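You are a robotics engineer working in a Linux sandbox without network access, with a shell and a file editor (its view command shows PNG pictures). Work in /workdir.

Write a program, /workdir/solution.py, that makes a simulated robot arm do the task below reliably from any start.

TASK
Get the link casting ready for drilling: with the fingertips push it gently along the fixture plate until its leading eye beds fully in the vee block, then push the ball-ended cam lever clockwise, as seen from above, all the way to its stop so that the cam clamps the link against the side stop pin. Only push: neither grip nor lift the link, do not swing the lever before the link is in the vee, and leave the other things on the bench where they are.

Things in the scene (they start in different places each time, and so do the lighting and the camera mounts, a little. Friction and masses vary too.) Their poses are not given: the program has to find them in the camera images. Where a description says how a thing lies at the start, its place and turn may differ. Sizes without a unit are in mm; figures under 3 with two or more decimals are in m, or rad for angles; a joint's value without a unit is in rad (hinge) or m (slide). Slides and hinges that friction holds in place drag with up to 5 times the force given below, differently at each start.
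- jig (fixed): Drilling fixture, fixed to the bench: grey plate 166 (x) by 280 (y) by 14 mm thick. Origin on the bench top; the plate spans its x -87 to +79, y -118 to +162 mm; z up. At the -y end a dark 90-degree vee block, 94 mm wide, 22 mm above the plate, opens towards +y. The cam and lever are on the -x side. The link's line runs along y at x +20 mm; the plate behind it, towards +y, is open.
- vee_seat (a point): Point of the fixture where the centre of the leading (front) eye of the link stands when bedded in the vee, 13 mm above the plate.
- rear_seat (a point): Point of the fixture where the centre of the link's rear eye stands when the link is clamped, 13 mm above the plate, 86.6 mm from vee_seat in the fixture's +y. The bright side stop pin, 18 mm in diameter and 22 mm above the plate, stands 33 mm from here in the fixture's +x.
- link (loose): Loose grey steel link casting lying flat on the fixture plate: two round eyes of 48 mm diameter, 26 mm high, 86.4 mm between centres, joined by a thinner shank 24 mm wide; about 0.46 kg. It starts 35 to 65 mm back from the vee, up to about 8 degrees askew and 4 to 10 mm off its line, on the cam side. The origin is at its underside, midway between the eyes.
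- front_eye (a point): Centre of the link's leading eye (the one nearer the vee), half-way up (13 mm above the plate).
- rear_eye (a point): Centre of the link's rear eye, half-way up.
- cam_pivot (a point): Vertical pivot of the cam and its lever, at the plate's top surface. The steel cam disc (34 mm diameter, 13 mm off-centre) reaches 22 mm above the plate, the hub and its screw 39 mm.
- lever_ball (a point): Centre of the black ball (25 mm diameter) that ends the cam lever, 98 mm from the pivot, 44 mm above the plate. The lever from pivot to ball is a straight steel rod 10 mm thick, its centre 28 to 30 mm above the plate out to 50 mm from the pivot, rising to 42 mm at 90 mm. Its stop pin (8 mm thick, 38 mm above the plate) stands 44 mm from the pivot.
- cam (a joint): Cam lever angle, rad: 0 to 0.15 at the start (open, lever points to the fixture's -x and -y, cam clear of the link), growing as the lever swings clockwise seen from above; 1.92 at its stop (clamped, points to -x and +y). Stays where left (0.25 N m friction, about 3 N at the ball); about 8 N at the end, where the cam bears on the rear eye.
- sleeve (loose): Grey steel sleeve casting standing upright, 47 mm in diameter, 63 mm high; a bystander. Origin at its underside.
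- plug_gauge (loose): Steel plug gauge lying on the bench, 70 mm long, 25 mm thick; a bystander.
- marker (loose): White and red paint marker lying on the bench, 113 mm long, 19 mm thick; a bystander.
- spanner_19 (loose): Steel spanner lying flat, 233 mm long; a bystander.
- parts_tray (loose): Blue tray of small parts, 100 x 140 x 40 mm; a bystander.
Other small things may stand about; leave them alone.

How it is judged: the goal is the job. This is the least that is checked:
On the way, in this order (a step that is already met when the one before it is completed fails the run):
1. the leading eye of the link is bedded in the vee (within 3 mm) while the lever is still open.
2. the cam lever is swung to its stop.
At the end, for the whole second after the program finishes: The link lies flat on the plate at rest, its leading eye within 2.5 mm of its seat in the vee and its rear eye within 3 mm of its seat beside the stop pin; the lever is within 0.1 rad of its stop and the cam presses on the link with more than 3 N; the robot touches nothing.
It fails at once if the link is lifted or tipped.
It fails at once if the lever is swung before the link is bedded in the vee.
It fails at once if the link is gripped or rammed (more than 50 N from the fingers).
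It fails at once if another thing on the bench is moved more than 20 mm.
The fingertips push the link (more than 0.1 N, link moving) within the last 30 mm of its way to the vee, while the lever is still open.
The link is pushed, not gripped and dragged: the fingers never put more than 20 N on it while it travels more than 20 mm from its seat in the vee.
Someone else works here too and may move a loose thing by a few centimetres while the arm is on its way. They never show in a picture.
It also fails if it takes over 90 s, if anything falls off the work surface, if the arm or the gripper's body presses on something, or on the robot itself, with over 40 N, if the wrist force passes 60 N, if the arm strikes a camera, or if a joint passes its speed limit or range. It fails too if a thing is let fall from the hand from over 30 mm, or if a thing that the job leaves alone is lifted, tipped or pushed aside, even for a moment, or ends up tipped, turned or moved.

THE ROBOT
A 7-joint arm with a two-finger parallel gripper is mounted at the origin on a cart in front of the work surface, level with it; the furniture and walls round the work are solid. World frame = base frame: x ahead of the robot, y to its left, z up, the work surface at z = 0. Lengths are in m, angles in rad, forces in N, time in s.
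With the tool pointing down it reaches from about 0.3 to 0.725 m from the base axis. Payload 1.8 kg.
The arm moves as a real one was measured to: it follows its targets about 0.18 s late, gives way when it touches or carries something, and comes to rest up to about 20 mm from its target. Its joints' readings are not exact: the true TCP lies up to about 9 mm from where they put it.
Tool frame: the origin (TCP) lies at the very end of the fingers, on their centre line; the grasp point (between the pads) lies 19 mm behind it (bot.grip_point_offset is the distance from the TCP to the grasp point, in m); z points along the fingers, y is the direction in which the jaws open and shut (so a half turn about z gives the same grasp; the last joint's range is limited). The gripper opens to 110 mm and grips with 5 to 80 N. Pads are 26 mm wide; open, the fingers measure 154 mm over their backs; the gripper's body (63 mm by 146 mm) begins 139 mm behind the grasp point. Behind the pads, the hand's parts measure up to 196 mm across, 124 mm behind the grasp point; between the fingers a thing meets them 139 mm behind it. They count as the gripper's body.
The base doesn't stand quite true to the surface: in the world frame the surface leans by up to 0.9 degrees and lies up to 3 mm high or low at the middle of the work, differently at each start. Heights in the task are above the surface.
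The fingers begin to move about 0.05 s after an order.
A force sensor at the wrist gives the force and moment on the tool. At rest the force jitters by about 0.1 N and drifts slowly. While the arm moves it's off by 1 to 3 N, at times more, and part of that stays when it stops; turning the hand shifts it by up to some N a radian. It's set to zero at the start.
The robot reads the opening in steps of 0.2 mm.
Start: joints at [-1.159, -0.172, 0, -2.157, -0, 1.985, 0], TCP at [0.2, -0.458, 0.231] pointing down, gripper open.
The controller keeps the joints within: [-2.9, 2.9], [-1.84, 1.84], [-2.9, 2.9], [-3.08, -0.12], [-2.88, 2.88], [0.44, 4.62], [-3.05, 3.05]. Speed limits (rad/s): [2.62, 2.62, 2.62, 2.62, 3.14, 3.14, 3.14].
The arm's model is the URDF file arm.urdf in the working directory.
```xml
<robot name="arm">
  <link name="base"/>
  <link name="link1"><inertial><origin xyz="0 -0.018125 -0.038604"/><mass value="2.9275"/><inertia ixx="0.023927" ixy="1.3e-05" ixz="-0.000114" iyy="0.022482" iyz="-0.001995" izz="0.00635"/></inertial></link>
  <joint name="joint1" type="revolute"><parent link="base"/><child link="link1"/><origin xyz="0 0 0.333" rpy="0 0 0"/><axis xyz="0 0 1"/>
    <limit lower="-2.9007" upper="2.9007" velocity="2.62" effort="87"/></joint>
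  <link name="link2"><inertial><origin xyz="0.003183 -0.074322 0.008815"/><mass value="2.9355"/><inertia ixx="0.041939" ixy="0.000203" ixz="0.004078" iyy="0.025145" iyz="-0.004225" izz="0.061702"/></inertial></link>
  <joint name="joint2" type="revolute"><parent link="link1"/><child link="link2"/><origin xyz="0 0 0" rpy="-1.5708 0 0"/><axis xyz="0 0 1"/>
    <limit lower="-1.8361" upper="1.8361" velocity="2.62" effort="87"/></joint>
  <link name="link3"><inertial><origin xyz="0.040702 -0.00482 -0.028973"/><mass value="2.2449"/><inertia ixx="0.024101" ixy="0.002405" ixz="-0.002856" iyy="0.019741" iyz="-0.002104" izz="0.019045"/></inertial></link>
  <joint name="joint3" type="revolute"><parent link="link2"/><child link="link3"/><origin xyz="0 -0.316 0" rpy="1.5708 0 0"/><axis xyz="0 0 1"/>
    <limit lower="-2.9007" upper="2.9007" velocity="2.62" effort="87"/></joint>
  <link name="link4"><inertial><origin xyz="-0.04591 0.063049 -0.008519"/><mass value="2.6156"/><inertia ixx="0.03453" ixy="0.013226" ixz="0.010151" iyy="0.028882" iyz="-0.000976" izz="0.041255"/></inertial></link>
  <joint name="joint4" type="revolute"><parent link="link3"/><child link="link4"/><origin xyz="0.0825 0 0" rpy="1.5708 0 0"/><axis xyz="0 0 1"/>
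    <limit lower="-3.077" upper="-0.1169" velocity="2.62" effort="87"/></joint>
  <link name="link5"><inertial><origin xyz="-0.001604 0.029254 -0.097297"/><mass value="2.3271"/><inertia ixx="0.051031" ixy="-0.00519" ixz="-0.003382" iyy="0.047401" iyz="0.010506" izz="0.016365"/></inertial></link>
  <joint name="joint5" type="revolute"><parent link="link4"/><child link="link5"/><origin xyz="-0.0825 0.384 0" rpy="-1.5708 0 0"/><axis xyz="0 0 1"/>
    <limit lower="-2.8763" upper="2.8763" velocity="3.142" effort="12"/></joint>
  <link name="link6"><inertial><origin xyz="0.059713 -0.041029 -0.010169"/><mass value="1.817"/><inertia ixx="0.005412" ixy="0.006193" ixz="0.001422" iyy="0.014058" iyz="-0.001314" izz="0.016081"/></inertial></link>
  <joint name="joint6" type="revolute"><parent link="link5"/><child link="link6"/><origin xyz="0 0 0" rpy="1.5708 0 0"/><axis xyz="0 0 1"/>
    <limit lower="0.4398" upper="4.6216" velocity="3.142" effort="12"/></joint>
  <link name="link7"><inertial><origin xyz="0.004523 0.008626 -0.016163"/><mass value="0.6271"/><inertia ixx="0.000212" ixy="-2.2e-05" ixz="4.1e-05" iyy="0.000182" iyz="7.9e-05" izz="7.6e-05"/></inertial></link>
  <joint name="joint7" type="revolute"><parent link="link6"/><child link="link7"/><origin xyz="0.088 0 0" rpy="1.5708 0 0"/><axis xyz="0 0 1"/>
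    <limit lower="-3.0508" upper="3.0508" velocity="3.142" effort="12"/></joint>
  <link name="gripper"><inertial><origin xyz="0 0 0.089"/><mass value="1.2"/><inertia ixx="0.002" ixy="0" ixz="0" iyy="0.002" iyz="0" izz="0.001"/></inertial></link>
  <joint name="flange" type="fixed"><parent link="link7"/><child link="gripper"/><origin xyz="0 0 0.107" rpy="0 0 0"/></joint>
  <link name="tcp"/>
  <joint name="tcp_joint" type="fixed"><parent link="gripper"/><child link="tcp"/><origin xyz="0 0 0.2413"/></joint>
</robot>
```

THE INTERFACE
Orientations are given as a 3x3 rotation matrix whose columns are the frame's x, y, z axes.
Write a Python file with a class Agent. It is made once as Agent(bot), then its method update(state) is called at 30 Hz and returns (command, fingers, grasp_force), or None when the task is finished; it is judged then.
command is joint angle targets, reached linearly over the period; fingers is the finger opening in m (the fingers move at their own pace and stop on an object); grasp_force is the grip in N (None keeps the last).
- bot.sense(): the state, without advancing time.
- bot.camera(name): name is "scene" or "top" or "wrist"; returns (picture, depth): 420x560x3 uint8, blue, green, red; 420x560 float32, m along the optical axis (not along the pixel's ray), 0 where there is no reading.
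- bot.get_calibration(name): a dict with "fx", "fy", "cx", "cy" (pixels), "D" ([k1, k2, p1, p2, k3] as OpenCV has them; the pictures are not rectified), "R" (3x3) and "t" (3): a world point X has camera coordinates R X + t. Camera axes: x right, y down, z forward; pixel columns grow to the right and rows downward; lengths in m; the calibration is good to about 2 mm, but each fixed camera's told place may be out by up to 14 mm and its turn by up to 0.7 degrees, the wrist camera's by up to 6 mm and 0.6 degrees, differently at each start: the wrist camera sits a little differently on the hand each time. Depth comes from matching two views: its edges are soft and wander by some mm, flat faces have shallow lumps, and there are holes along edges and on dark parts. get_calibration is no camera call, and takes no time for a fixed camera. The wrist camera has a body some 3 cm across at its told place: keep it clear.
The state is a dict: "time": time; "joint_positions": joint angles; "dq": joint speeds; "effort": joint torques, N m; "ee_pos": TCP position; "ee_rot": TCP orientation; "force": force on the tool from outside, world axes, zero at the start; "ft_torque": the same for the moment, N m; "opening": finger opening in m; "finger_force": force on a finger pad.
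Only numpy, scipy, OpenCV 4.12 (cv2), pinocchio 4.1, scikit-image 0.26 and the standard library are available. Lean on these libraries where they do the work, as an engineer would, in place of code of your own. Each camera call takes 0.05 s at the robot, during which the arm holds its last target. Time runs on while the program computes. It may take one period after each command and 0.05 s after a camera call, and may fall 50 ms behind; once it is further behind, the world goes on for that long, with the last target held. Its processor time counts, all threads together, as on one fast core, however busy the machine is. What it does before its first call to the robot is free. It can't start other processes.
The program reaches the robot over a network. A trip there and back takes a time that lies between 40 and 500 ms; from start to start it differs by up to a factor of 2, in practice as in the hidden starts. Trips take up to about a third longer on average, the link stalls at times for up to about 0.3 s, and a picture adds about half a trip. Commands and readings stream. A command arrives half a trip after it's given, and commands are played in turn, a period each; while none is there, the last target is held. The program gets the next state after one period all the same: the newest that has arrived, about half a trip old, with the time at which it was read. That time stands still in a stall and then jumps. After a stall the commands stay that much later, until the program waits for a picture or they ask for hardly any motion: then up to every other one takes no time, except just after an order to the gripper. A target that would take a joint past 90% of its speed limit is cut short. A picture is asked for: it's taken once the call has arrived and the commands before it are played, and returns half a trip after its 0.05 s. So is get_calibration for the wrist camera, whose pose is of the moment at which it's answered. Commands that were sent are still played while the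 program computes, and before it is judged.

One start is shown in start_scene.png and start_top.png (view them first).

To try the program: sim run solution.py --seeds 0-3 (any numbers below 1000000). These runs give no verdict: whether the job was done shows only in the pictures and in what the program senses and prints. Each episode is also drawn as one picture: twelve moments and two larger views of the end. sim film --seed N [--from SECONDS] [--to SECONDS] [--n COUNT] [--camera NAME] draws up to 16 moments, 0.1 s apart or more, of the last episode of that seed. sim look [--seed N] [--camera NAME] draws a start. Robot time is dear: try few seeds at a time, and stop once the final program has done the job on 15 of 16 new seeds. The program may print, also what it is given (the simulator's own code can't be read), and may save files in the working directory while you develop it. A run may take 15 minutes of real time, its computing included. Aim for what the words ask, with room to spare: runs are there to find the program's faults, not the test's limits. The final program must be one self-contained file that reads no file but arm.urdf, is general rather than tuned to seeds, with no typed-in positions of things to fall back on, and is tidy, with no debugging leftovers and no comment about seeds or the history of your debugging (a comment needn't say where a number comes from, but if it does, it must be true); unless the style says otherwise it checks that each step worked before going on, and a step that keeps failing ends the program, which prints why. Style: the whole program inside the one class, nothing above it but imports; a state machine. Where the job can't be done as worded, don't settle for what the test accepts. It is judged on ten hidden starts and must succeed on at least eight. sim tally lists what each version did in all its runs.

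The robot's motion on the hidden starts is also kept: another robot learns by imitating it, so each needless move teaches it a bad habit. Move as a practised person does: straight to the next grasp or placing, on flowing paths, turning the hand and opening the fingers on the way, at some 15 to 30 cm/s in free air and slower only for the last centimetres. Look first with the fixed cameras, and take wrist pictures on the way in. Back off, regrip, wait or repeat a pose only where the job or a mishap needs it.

View /workdir/start_scene.png

View /workdir/start_top.png

```bash
cd /workdir; ls -la; sim --help; sim run --help; sim look --help; sim film --help; nproc; python -V
```

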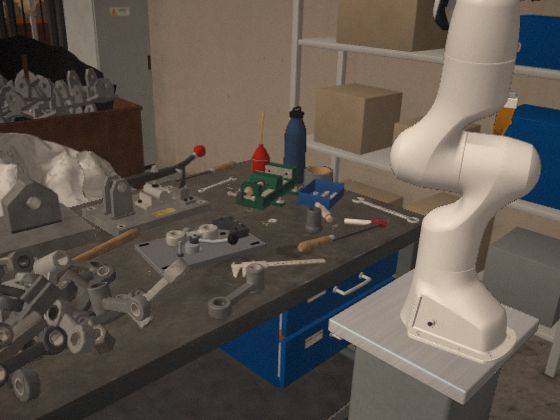

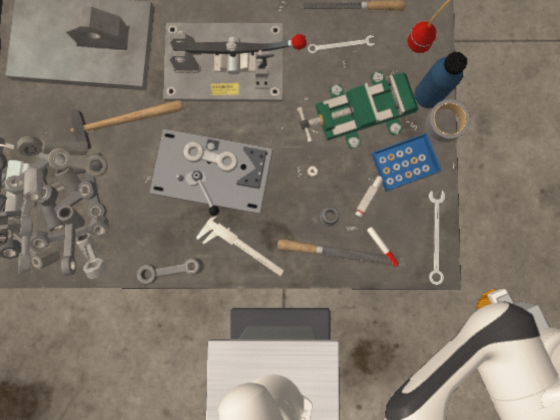

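```text
total 728
drwxr-xr-x  3 agent agent   4096 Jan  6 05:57 .
drwxr-xr-x 23 root  root    4096 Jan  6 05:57 ..
-rw-r--r--  1 agent agent   3548 Jan  1  1970 arm.urdf
drwxr-xr-x  2 agent agent   4096 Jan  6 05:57 pics
-rw-r--r--  1 agent agent 378426 Jan  1  1970 start_scene.png
-rw-r--r--  1 agent agent 344269 Jan  1  1970 start_top.png
usage: sim [-h] {run,look,film,tally} ...

positional arguments:
  {run,look,film,tally}

options:
  -h, --help            show this help message and exit
usage: sim run [-h] [--seeds SEEDS] [--film] program

positional arguments:
  program

options:
  -h, --help     show this help message and exit
  --seeds SEEDS
  --film
usage: sim look [-h] [--seed SEED] [--camera CAMERA]

options:
  -h, --help       show this help message and exit
  --seed SEED
  --camera CAMERA
usage: sim film [-h] [--seed SEED] [--from START] [--to STOP] [--n N]
                [--camera CAMERA]

options:
  -h, --help       show this help message and exit
  --seed SEED
  --from START
  --to STOP
  --n N
  --camera CAMERA
4
Python 3.13.15
```

```bash
cd /workdir; mkdir -p data; cat > probe.py <<'E'
import numpy as np, pickle, glob
class Agent:
    def __init__(s, bot):
        s.bot=bot
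    def update(s, st):
        d={'st':st}
        for n in ('top','scene','wrist'):
            t=s.bot.sense()['time']
            d[n]=(*s.bot.camera(n), s.bot.get_calibration(n))
            print(n, t, s.bot.sense()['time'])
        k=len(glob.glob('data/p*.pkl'))
        pickle.dump(d,open(f'data/p{k}.pkl','wb'))
        if k==0:
            print(st); print([d[n][2] for n in ('top','scene','wrist')]); print([a for a in dir(s.bot) if a[0]!='_'])
        return None
E
sim run probe.py --seeds 0-0; ls data pics
```

```text
seed 0: ran (1.83 s)
  peaks (forces smoothed over 0.04 s; joint_speed as a share of its limit): {'wrist_N': 0.05, 'joint_speed': 0.0}
  printed:
    top 0.0 0.1083
    scene 0.1083 0.2583
    wrist 0.2583 0.5083
    {'time': 0.0, 'joint_positions': array([-1.15902374e+00, -1.67652335e-01,  4.53794675e-05, -2.15608455e+00,
            7.64095718e-07,  1.98538297e+00,  4.46371445e-05]), 'dq': array([-0.00238039, -0.00171558, -0.00192957, -0.00082197,  0.00111126,
            0.00358216,  0.00036557]), 'effort': array([ -0.09428716, -27.48944107,  -0.2644099 ,  25.45274969,
             0.74777566,   2.75662858,  -0.05035374]), 'ee_pos': array([ 0.20014034, -0.45820494,  0.22942784]), 'ee_rot': array([[ 4.00232311e-01, -9.16412894e-01, -1.22683557e-03],
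           [-9.16408642e-01, -4.00234191e-01,  2.79156035e-03],
           [-3.04924345e-03,  7.01007133e-06, -9.99995351e-01]]), 'force': array([0., 0., 0.]), 'ft_torque': array([-0.00167613, -0.00108418, -0.00252117]), 'finger_force': 0.0, 'opening': 0.110453}
    [{'fx': 555.0499188124967, 'fy': 555.0499188124967, 'cx': 292.0380680243264, 'cy': 198.10931372992582, 'D': array([0.03377114, 0.        , 0.        , 0.        , 0.        ]), 'R': array([[-0.0030317 , -0.99997025, -0.00709261],
           [-0.99392325,  0.00379365, -0.11000993],
           [ 0.11003357,  0.00671599, -0.99390518]]), 't': array([-0.04182988,  0.50285754,  1.33103968])}, {'fx': 553.5501297029138, 'fy': 553.5501297029138, 'cx': 275.9193155517727, 'cy': 215.67359026049945, 'D': array([-0.03093052,  0.        ,  0.        ,  0.        ,  0.        ]), 'R': array([[-0.7428391 , -0.66875347, -0.03096577],
           [-0.23829672,  0.30735409, -0.92127528],
           [ 0.62562349, -0.67698025, -0.3876764 ]]), 't': array([0.28547071, 0.18647667, 1.11407259])}, {'fx': 392.5817397123778, 'fy': 392.5817397123778, 'cx': 269.0197560704815, 'cy': 208.90887614216535, 'D': array([0.02888906, 0.        , 0.        , 0.        , 0.        ]), 'R': array([[-0.91641957, -0.40021765, -0.00100029],
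           [-0.39152477,  0.89599085,  0.20954416],
           [-0.08296702,  0.19242201, -0.97779867]]), 't': array([-0.00245681,  0.46159238,  0.55789013])}]
    ['MotionError', 'camera', 'get_calibration', 'grip_point_offset', 'sense']
1 run
data:
p0.pkl

pics:
```

```bash
cd /workdir; sim run probe.py --seeds 1-7 | grep -v -e peaks -e printed; cat > v.py <<'E'
import pickle,cv2,numpy as np
ims=[]
for k in range(8):
    d=pickle.load(open(f'data/p{k}.pkl','rb'))
    ims.append(d['top'][0])
cv2.imwrite('pics/a.png',np.vstack([np.hstack(ims[i:i+3]) if i<6 else np.hstack(ims[6:]+[d['wrist'][0]]) for i in (0,3,6)]))
d=pickle.load(open(f'data/p0.pkl','rb'))
c=d['wrist'][2]; st=d['st']
Rc=c['R'].T; pc=-Rc@c['t']
print(st['ee_rot'].T@Rc, st['ee_rot'].T@(pc-st['ee_pos']))
for n in ('top','scene'):
    c=d[n][2]; print(-c['R'].T@c['t'])
E
python v.py; ls pics
```

View /workdir/pics/a.png

```text
seed 1: ran (1.91 s)
    top 0.0 0.1333
    scene 0.1333 0.3083
    wrist 0.3083 0.5667
seed 2: ran (1.94 s)
    top 0.0 0.225
    scene 0.225 0.375
    wrist 0.375 0.6083
seed 3: ran (1.74 s)
    top 0.0 0.1
    scene 0.1 0.2333
    wrist 0.2333 0.4167
seed 4: ran (2.01 s)
    top 0.0 0.15
    scene 0.15 0.35
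    wrist 0.35 0.65
seed 5: ran (2.13 s)
    top 0.0 0.1167
    scene 0.1167 0.4917
    wrist 0.4917 0.7833
seed 6: ran (1.77 s)
    top 0.0 0.1
    scene 0.1 0.2667
    wrist 0.2667 0.45
seed 7: ran (1.88 s)
    top 0.0 0.125
    scene 0.125 0.3
    wrist 0.3 0.5417
7 run
[[-1.47584686e-05 -9.78433570e-01 -2.06561732e-01]
 [ 9.99999493e-01  1.93639955e-04 -9.88674390e-04]
 [ 1.00735082e-03 -2.06561641e-01  9.78433071e-01]] [ 0.06757018  0.00293929 -0.21955699]
[ 0.35321594 -0.05267555  1.37794988]
[-0.4404944   0.88780031  0.61253581]
a.png
```

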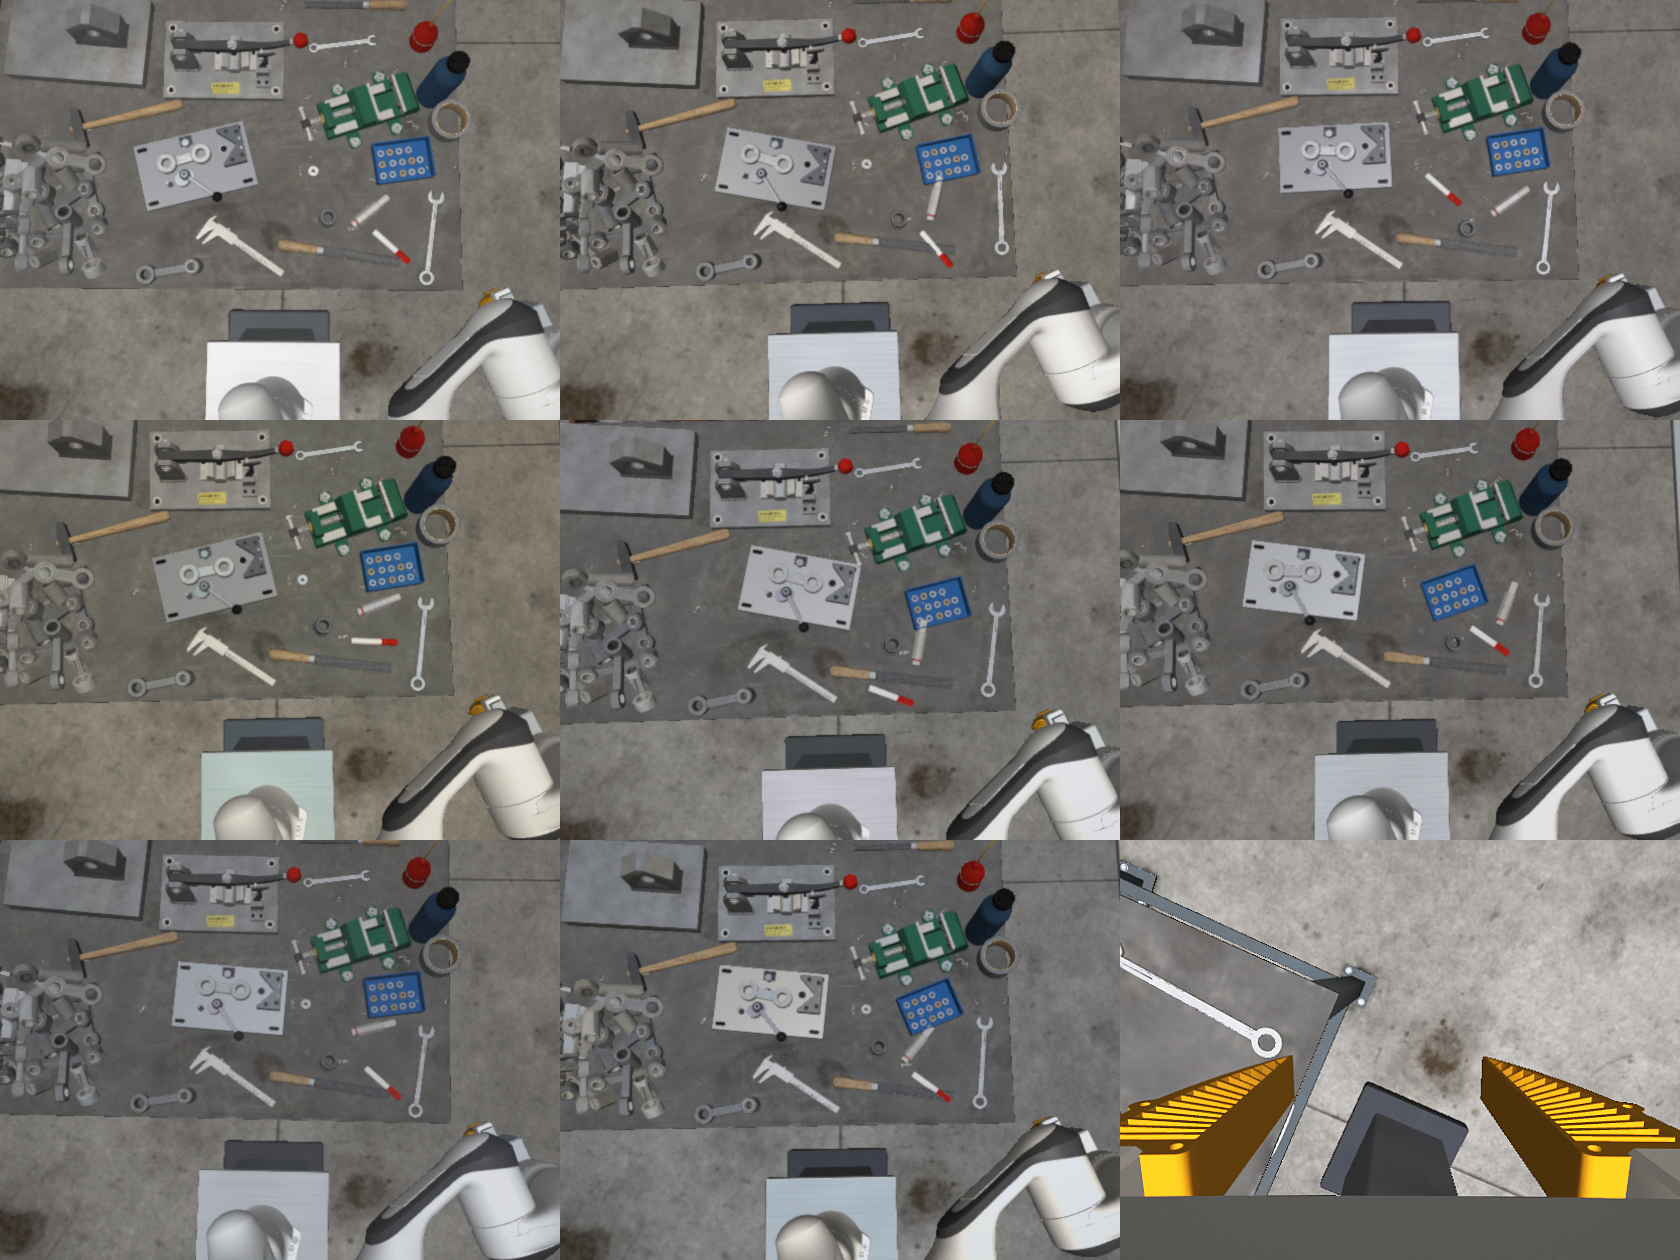

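```bash
cd /workdir; cat > lib.py <<'E'
import pickle,cv2,numpy as np
def cloud(depth,c):
    K=np.array([[c['fx'],0,c['cx']],[0,c['fy'],c['cy']],[0,0,1]])
    v,u=np.mgrid[:420,:560]
    n=cv2.undistortPoints(np.stack([u,v],-1).reshape(-1,1,2).astype(np.float32),K,c['D']).reshape(420,560,2)
    P=np.dstack([n*depth[...,None],depth])
    return (P-c['t'])@c['R']
def cm(z,lo,hi,valid):
    a=cv2.applyColorMap(np.clip((z-lo)/(hi-lo)*255,0,255).astype(np.uint8),cv2.COLORMAP_TURBO); a[~valid]=0; return a
E
cat > v.py <<'E'
from lib import *
rows=[]
for k in (0,1,4):
    d=pickle.load(open(f'data/p{k}.pkl','rb'))
    r=[]
    for n,sl in (('top',np.s_[105:230,120:320]),('scene',np.s_[180:305,100:300])):
        im,de,c=d[n]; P=cloud(de,c)
        r+= [cv2.resize(im[sl],None,fx=2.5,fy=2.5,interpolation=cv2.INTER_CUBIC),cv2.resize(cm(P[...,2],-.02,.07,de>0)[sl],None,fx=2.5,fy=2.5,interpolation=0)]
    rows.append(np.hstack(r))
cv2.imwrite('pics/a.png',np.vstack(rows))
d=pickle.load(open(f'data/p0.pkl','rb'))
r=[]
for n in ('top','scene'):
    im,de,c=d[n]; P=cloud(de,c); r.append(cm(P[...,2],-.02,.25,de>0))
im,de,c=d['wrist']; r.append(cm(de,0,.6,de>0))
cv2.imwrite('pics/b.png',np.hstack(r))
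E
python v.py
```

View /workdir/pics/a.png

View /workdir/pics/b.png

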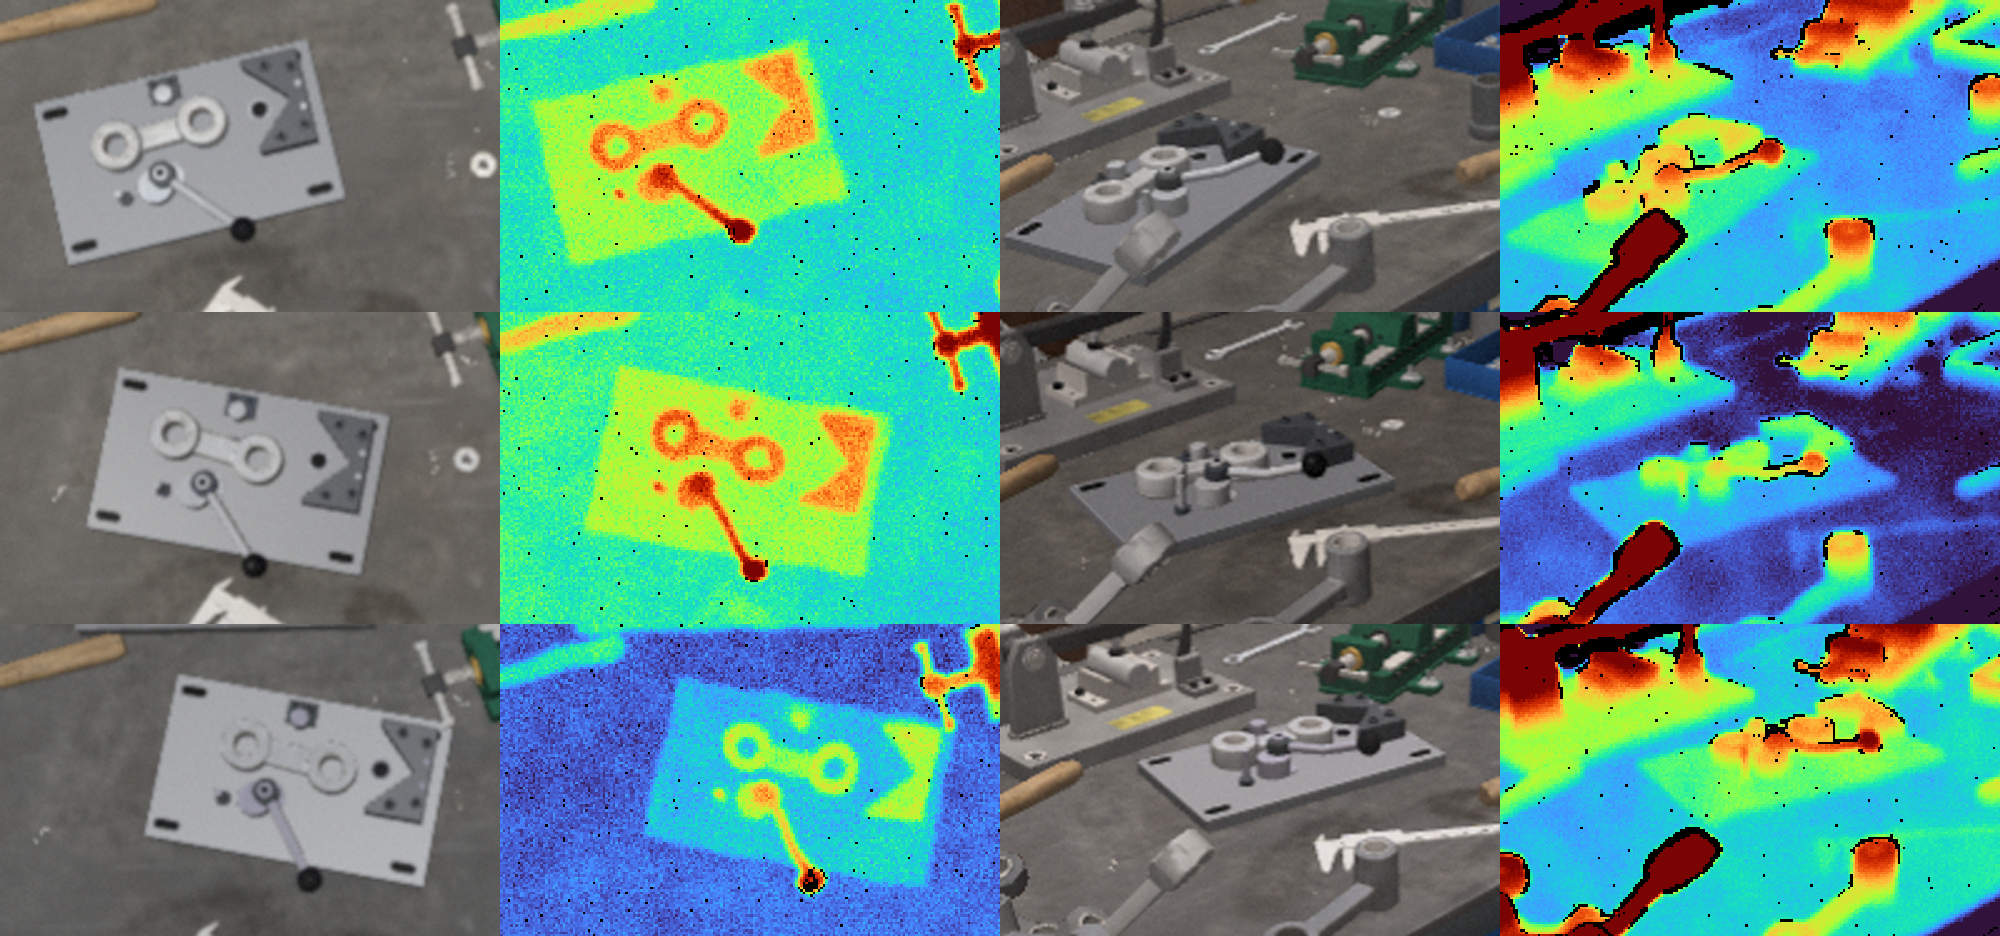

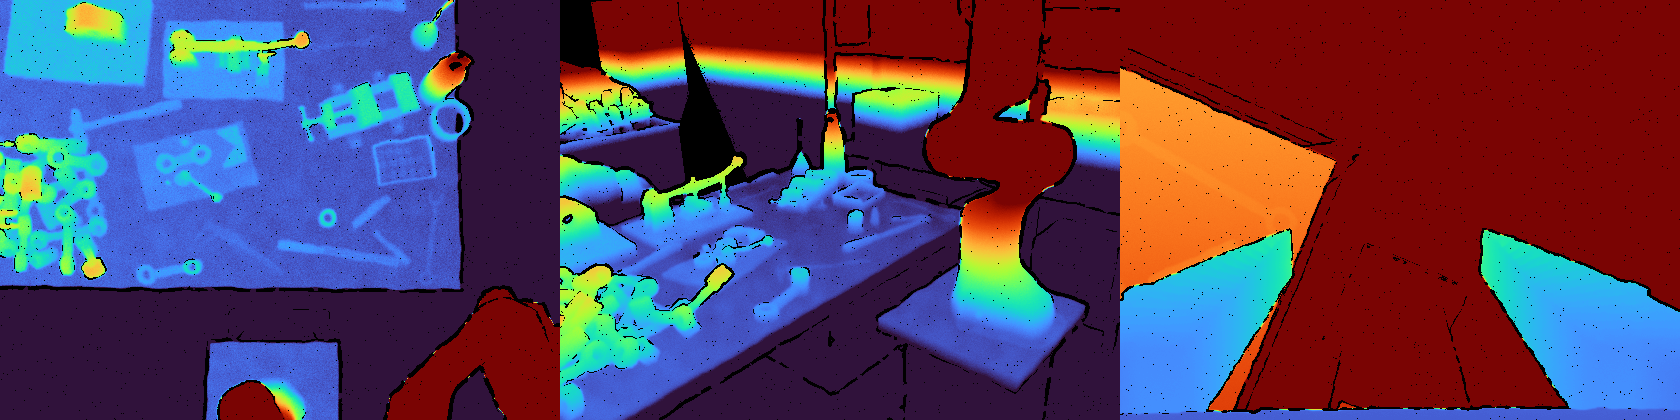

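```bash
cd /workdir; cat >> lib.py <<'E'
def project(X,c):
    P=X@c['R'].T+c['t']; n=P[...,:2]/P[...,2:]
    n=n*(1+c['D'][0]*(n**2).sum(-1,keepdims=True))
    return n*[c['fx'],c['fy']]+[c['cx'],c['cy']]
def table(P,de):
    m=(de>0)&(abs(P[...,2])<.04)&(P[...,0]>.3)&(P[...,0]<.8)&(abs(P[...,1])<.45)
    Q=P[m][::5]; A=np.c_[Q[:,:2],np.ones(len(Q))]
    w=np.array([0,0,np.percentile(Q[:,2],35)])
    for t in (.012,.008,.006,.005,.004,.004):
        k=abs(Q[:,2]-A@w)<t; w=np.linalg.lstsq(A[k],Q[k,2],rcond=None)[0]
    return w
def hmap(P,h,ok,x0,y0,nx,ny,res):
    i=np.round((P[...,0]-x0)/res).astype(int); j=np.round((P[...,1]-y0)/res).astype(int)
    ok=ok&(i>=0)&(i<nx)&(j>=0)&(j<ny)
    s=np.bincount(j[ok]*nx+i[ok],h[ok],nx*ny).reshape(ny,nx); n=np.bincount(j[ok]*nx+i[ok],None,nx*ny).reshape(ny,nx)
    return s,n.astype(float)
E
cat > v.py <<'E'
from lib import *
from scipy import ndimage as ni
S=0;N=0;IM=0
for k in range(8):
    d=pickle.load(open(f'data/p{k}.pkl','rb'))
    c=d['wrist'][2]; st=d['st']; Rc=c['R'].T; pc=-Rc@c['t']
    print('handeye',(st['ee_rot'].T@(pc-st['ee_pos'])).round(4), cv2.Rodrigues(st['ee_rot'].T@Rc)[0].ravel().round(4), c['fx'],c['cx'],c['cy'])
    im,de,c=d['top']; P=cloud(de,c); w=table(P,de); h=P[...,2]-P[...,:2]@w[:2]-w[2]
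    g=cv2.cvtColor(im,6); m=(g>130)&(P[...,0]>.38)&(P[...,0]<.68)&(P[...,1]>-.05)&(P[...,1]<.4)&(h>.006)&(h<.02)
    l,n=ni.label(ni.binary_opening(m)); m=l==np.argmax(np.bincount(l.ravel())[1:])+1
    v,u=np.nonzero(m); dd=np.ones_like(de); Q=cloud(dd,c)[m]; o=-c['R'].T@c['t']; r=Q-o
    s=(w[2]+.014+o[:2]@w[:2]-o[2])/(r[:,2]-r[:,:2]@w[:2]); Q=o+r*s[:,None]
    (cx,cy),(a,b),an=cv2.minAreaRect((Q[:,:2]*1000).astype(np.float32))
    if a>b: a,b,an=b,a,an-90
    an=np.radians((an+90)%180-90); R=np.array([[np.cos(an),-np.sin(an)],[np.sin(an),np.cos(an)]])
    org=np.array([cx,cy])/1000-R@[-.004,.022]
    print(k,w.round(4),org.round(4),np.degrees(an).round(1),a,b)
    F=(P[...,:2]-org)@R
    s,n=hmap(F,h,de>0,-.14,-.14,250,320,.001); S=S+s;N=N+n
    y,x=np.mgrid[:320,:250]*.001-.14
    X=np.dstack([x,y])@R.T+org; X=np.dstack([X,X@w[:2]+w[2]+.036]); uv=project(X,c).astype(np.float32)
    IM=IM+cv2.remap(im,uv[...,0],uv[...,1],cv2.INTER_CUBIC)/8
H=ni.gaussian_filter(S,.8)/(ni.gaussian_filter(N,.8)+1e-9)
import matplotlib; matplotlib.use('Agg'); import matplotlib.pyplot as plt
f,a=plt.subplots(1,2,figsize=(18,11)); e=[-140.5,109.5,-140.5,179.5]
a[0].imshow(H,origin='lower',extent=e,cmap='turbo',vmin=0,vmax=.06); a[1].imshow(IM[...,::-1]/255,origin='lower',extent=e)
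for b in a: b.set_xticks(range(-140,110,20)); b.set_yticks(range(-140,180,20)); b.grid(alpha=.3)
plt.tight_layout(); plt.savefig('pics/a.png')
E
python v.py
```

```text
handeye [ 0.0676  0.0029 -0.2196] [-0.1626 -0.1641  1.5645] 392.5817397123778 269.0197560704815 208.90887614216535
0 [-0.0019  0.0084  0.0088] [0.5961 0.1756] 13.8 165.2552947998047 278.53216552734375
handeye [ 0.0676  0.0029 -0.2196] [-0.1626 -0.1642  1.5646] 392.5817397123778 269.0197560704815 208.90887614216535
1 [0.0073 0.0141 0.0053] [0.5718 0.1154] -11.7 165.45150756835938 278.3504943847656
handeye [ 0.0676  0.0029 -0.2196] [-0.1626 -0.1641  1.5645] 392.5817397123778 269.0197560704815 208.90887614216535
2 [ 0.0123 -0.0048 -0.0023] [0.5915 0.1082] 2.3 165.4884033203125 279.1521301269531
handeye [ 0.0676  0.0029 -0.2196] [-0.1626 -0.1642  1.5646] 392.5817397123778 269.0197560704815 208.90887614216535
3 [-0.0141  0.0067  0.001 ] [0.5758 0.1185] 12.7 161.73692321777344 276.6556396484375
handeye [ 0.0676  0.0029 -0.2196] [-0.1626 -0.1642  1.5646] 392.5817397123778 269.0197560704815 208.90887614216535
4 [-0.0116 -0.0011 -0.002 ] [0.5834 0.0456] -12.6 164.9539031982422 276.20867919921875
handeye [ 0.0676  0.0029 -0.2196] [-0.1625 -0.1641  1.5645] 392.5817397123778 269.0197560704815 208.90887614216535
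5 [ 0.0159  0.0107 -0.0085] [0.5861 0.1226] 82.6 158.85455322265625 165.97869873046875
handeye [ 0.0676  0.0029 -0.2195] [-0.1626 -0.1642  1.5645] 392.5817397123778 269.0197560704815 208.90887614216535
6 [-0.0067 -0.0049  0.0103] [0.5761 0.0698] -3.2 164.49203491210938 278.08795166015625
handeye [ 0.0676  0.0029 -0.2196] [-0.1626 -0.1641  1.5646] 392.5817397123778 269.0197560704815 208.90887614216535
7 [ 0.0009  0.0114 -0.0107] [0.5931 0.1226] -6.7 165.6733856201172 280.1090087890625
Traceback (most recent call last):
  File "/workdir/v.py", line 24, in <module>
    import matplotlib; matplotlib.use('Agg'); import matplotlib.pyplot as plt
    ^^^^^^^^^^^^^^^^^
ModuleNotFoundError: No module named 'matplotlib'
```

```bash
cd /workdir; cat >> lib.py <<'E'
def grid(im,x0,y0,res,sc,step=20):
    im=cv2.resize(np.clip(im,0,255).astype(np.uint8)[::-1],None,fx=sc,fy=sc,interpolation=cv2.INTER_LINEAR); Hh,W=im.shape[:2]; o=im.copy()
    for x in range(-400,400,step):
        u=int(((x-x0)/res+.5)*sc); cv2.line(o,(u,0),(u,Hh),(255,255,255)); cv2.putText(im,str(x),(u+2,12),0,.4,(0,255,255))
        v=Hh-int(((x-y0)/res+.5)*sc); cv2.line(o,(0,v),(W,v),(255,255,255)); cv2.putText(im,str(x),(2,v-2),0,.4,(0,255,255))
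    return cv2.addWeighted(im,.75,o,.25,0)
E
sed -i '/^import matplotlib/,$d; s/for k in range(8)/for k in (0,1,2,3,4,6,7)/; s/CUBIC)\/8/CUBIC)\/7/' v.py; echo "cv2.imwrite('pics/a.png',np.hstack([grid(cm(H,0,.06,H>-1),-140,-140,1,3),grid(IM,-140,-140,1,3)]))" >> v.py; python v.py >/dev/null
```

View /workdir/pics/a.png

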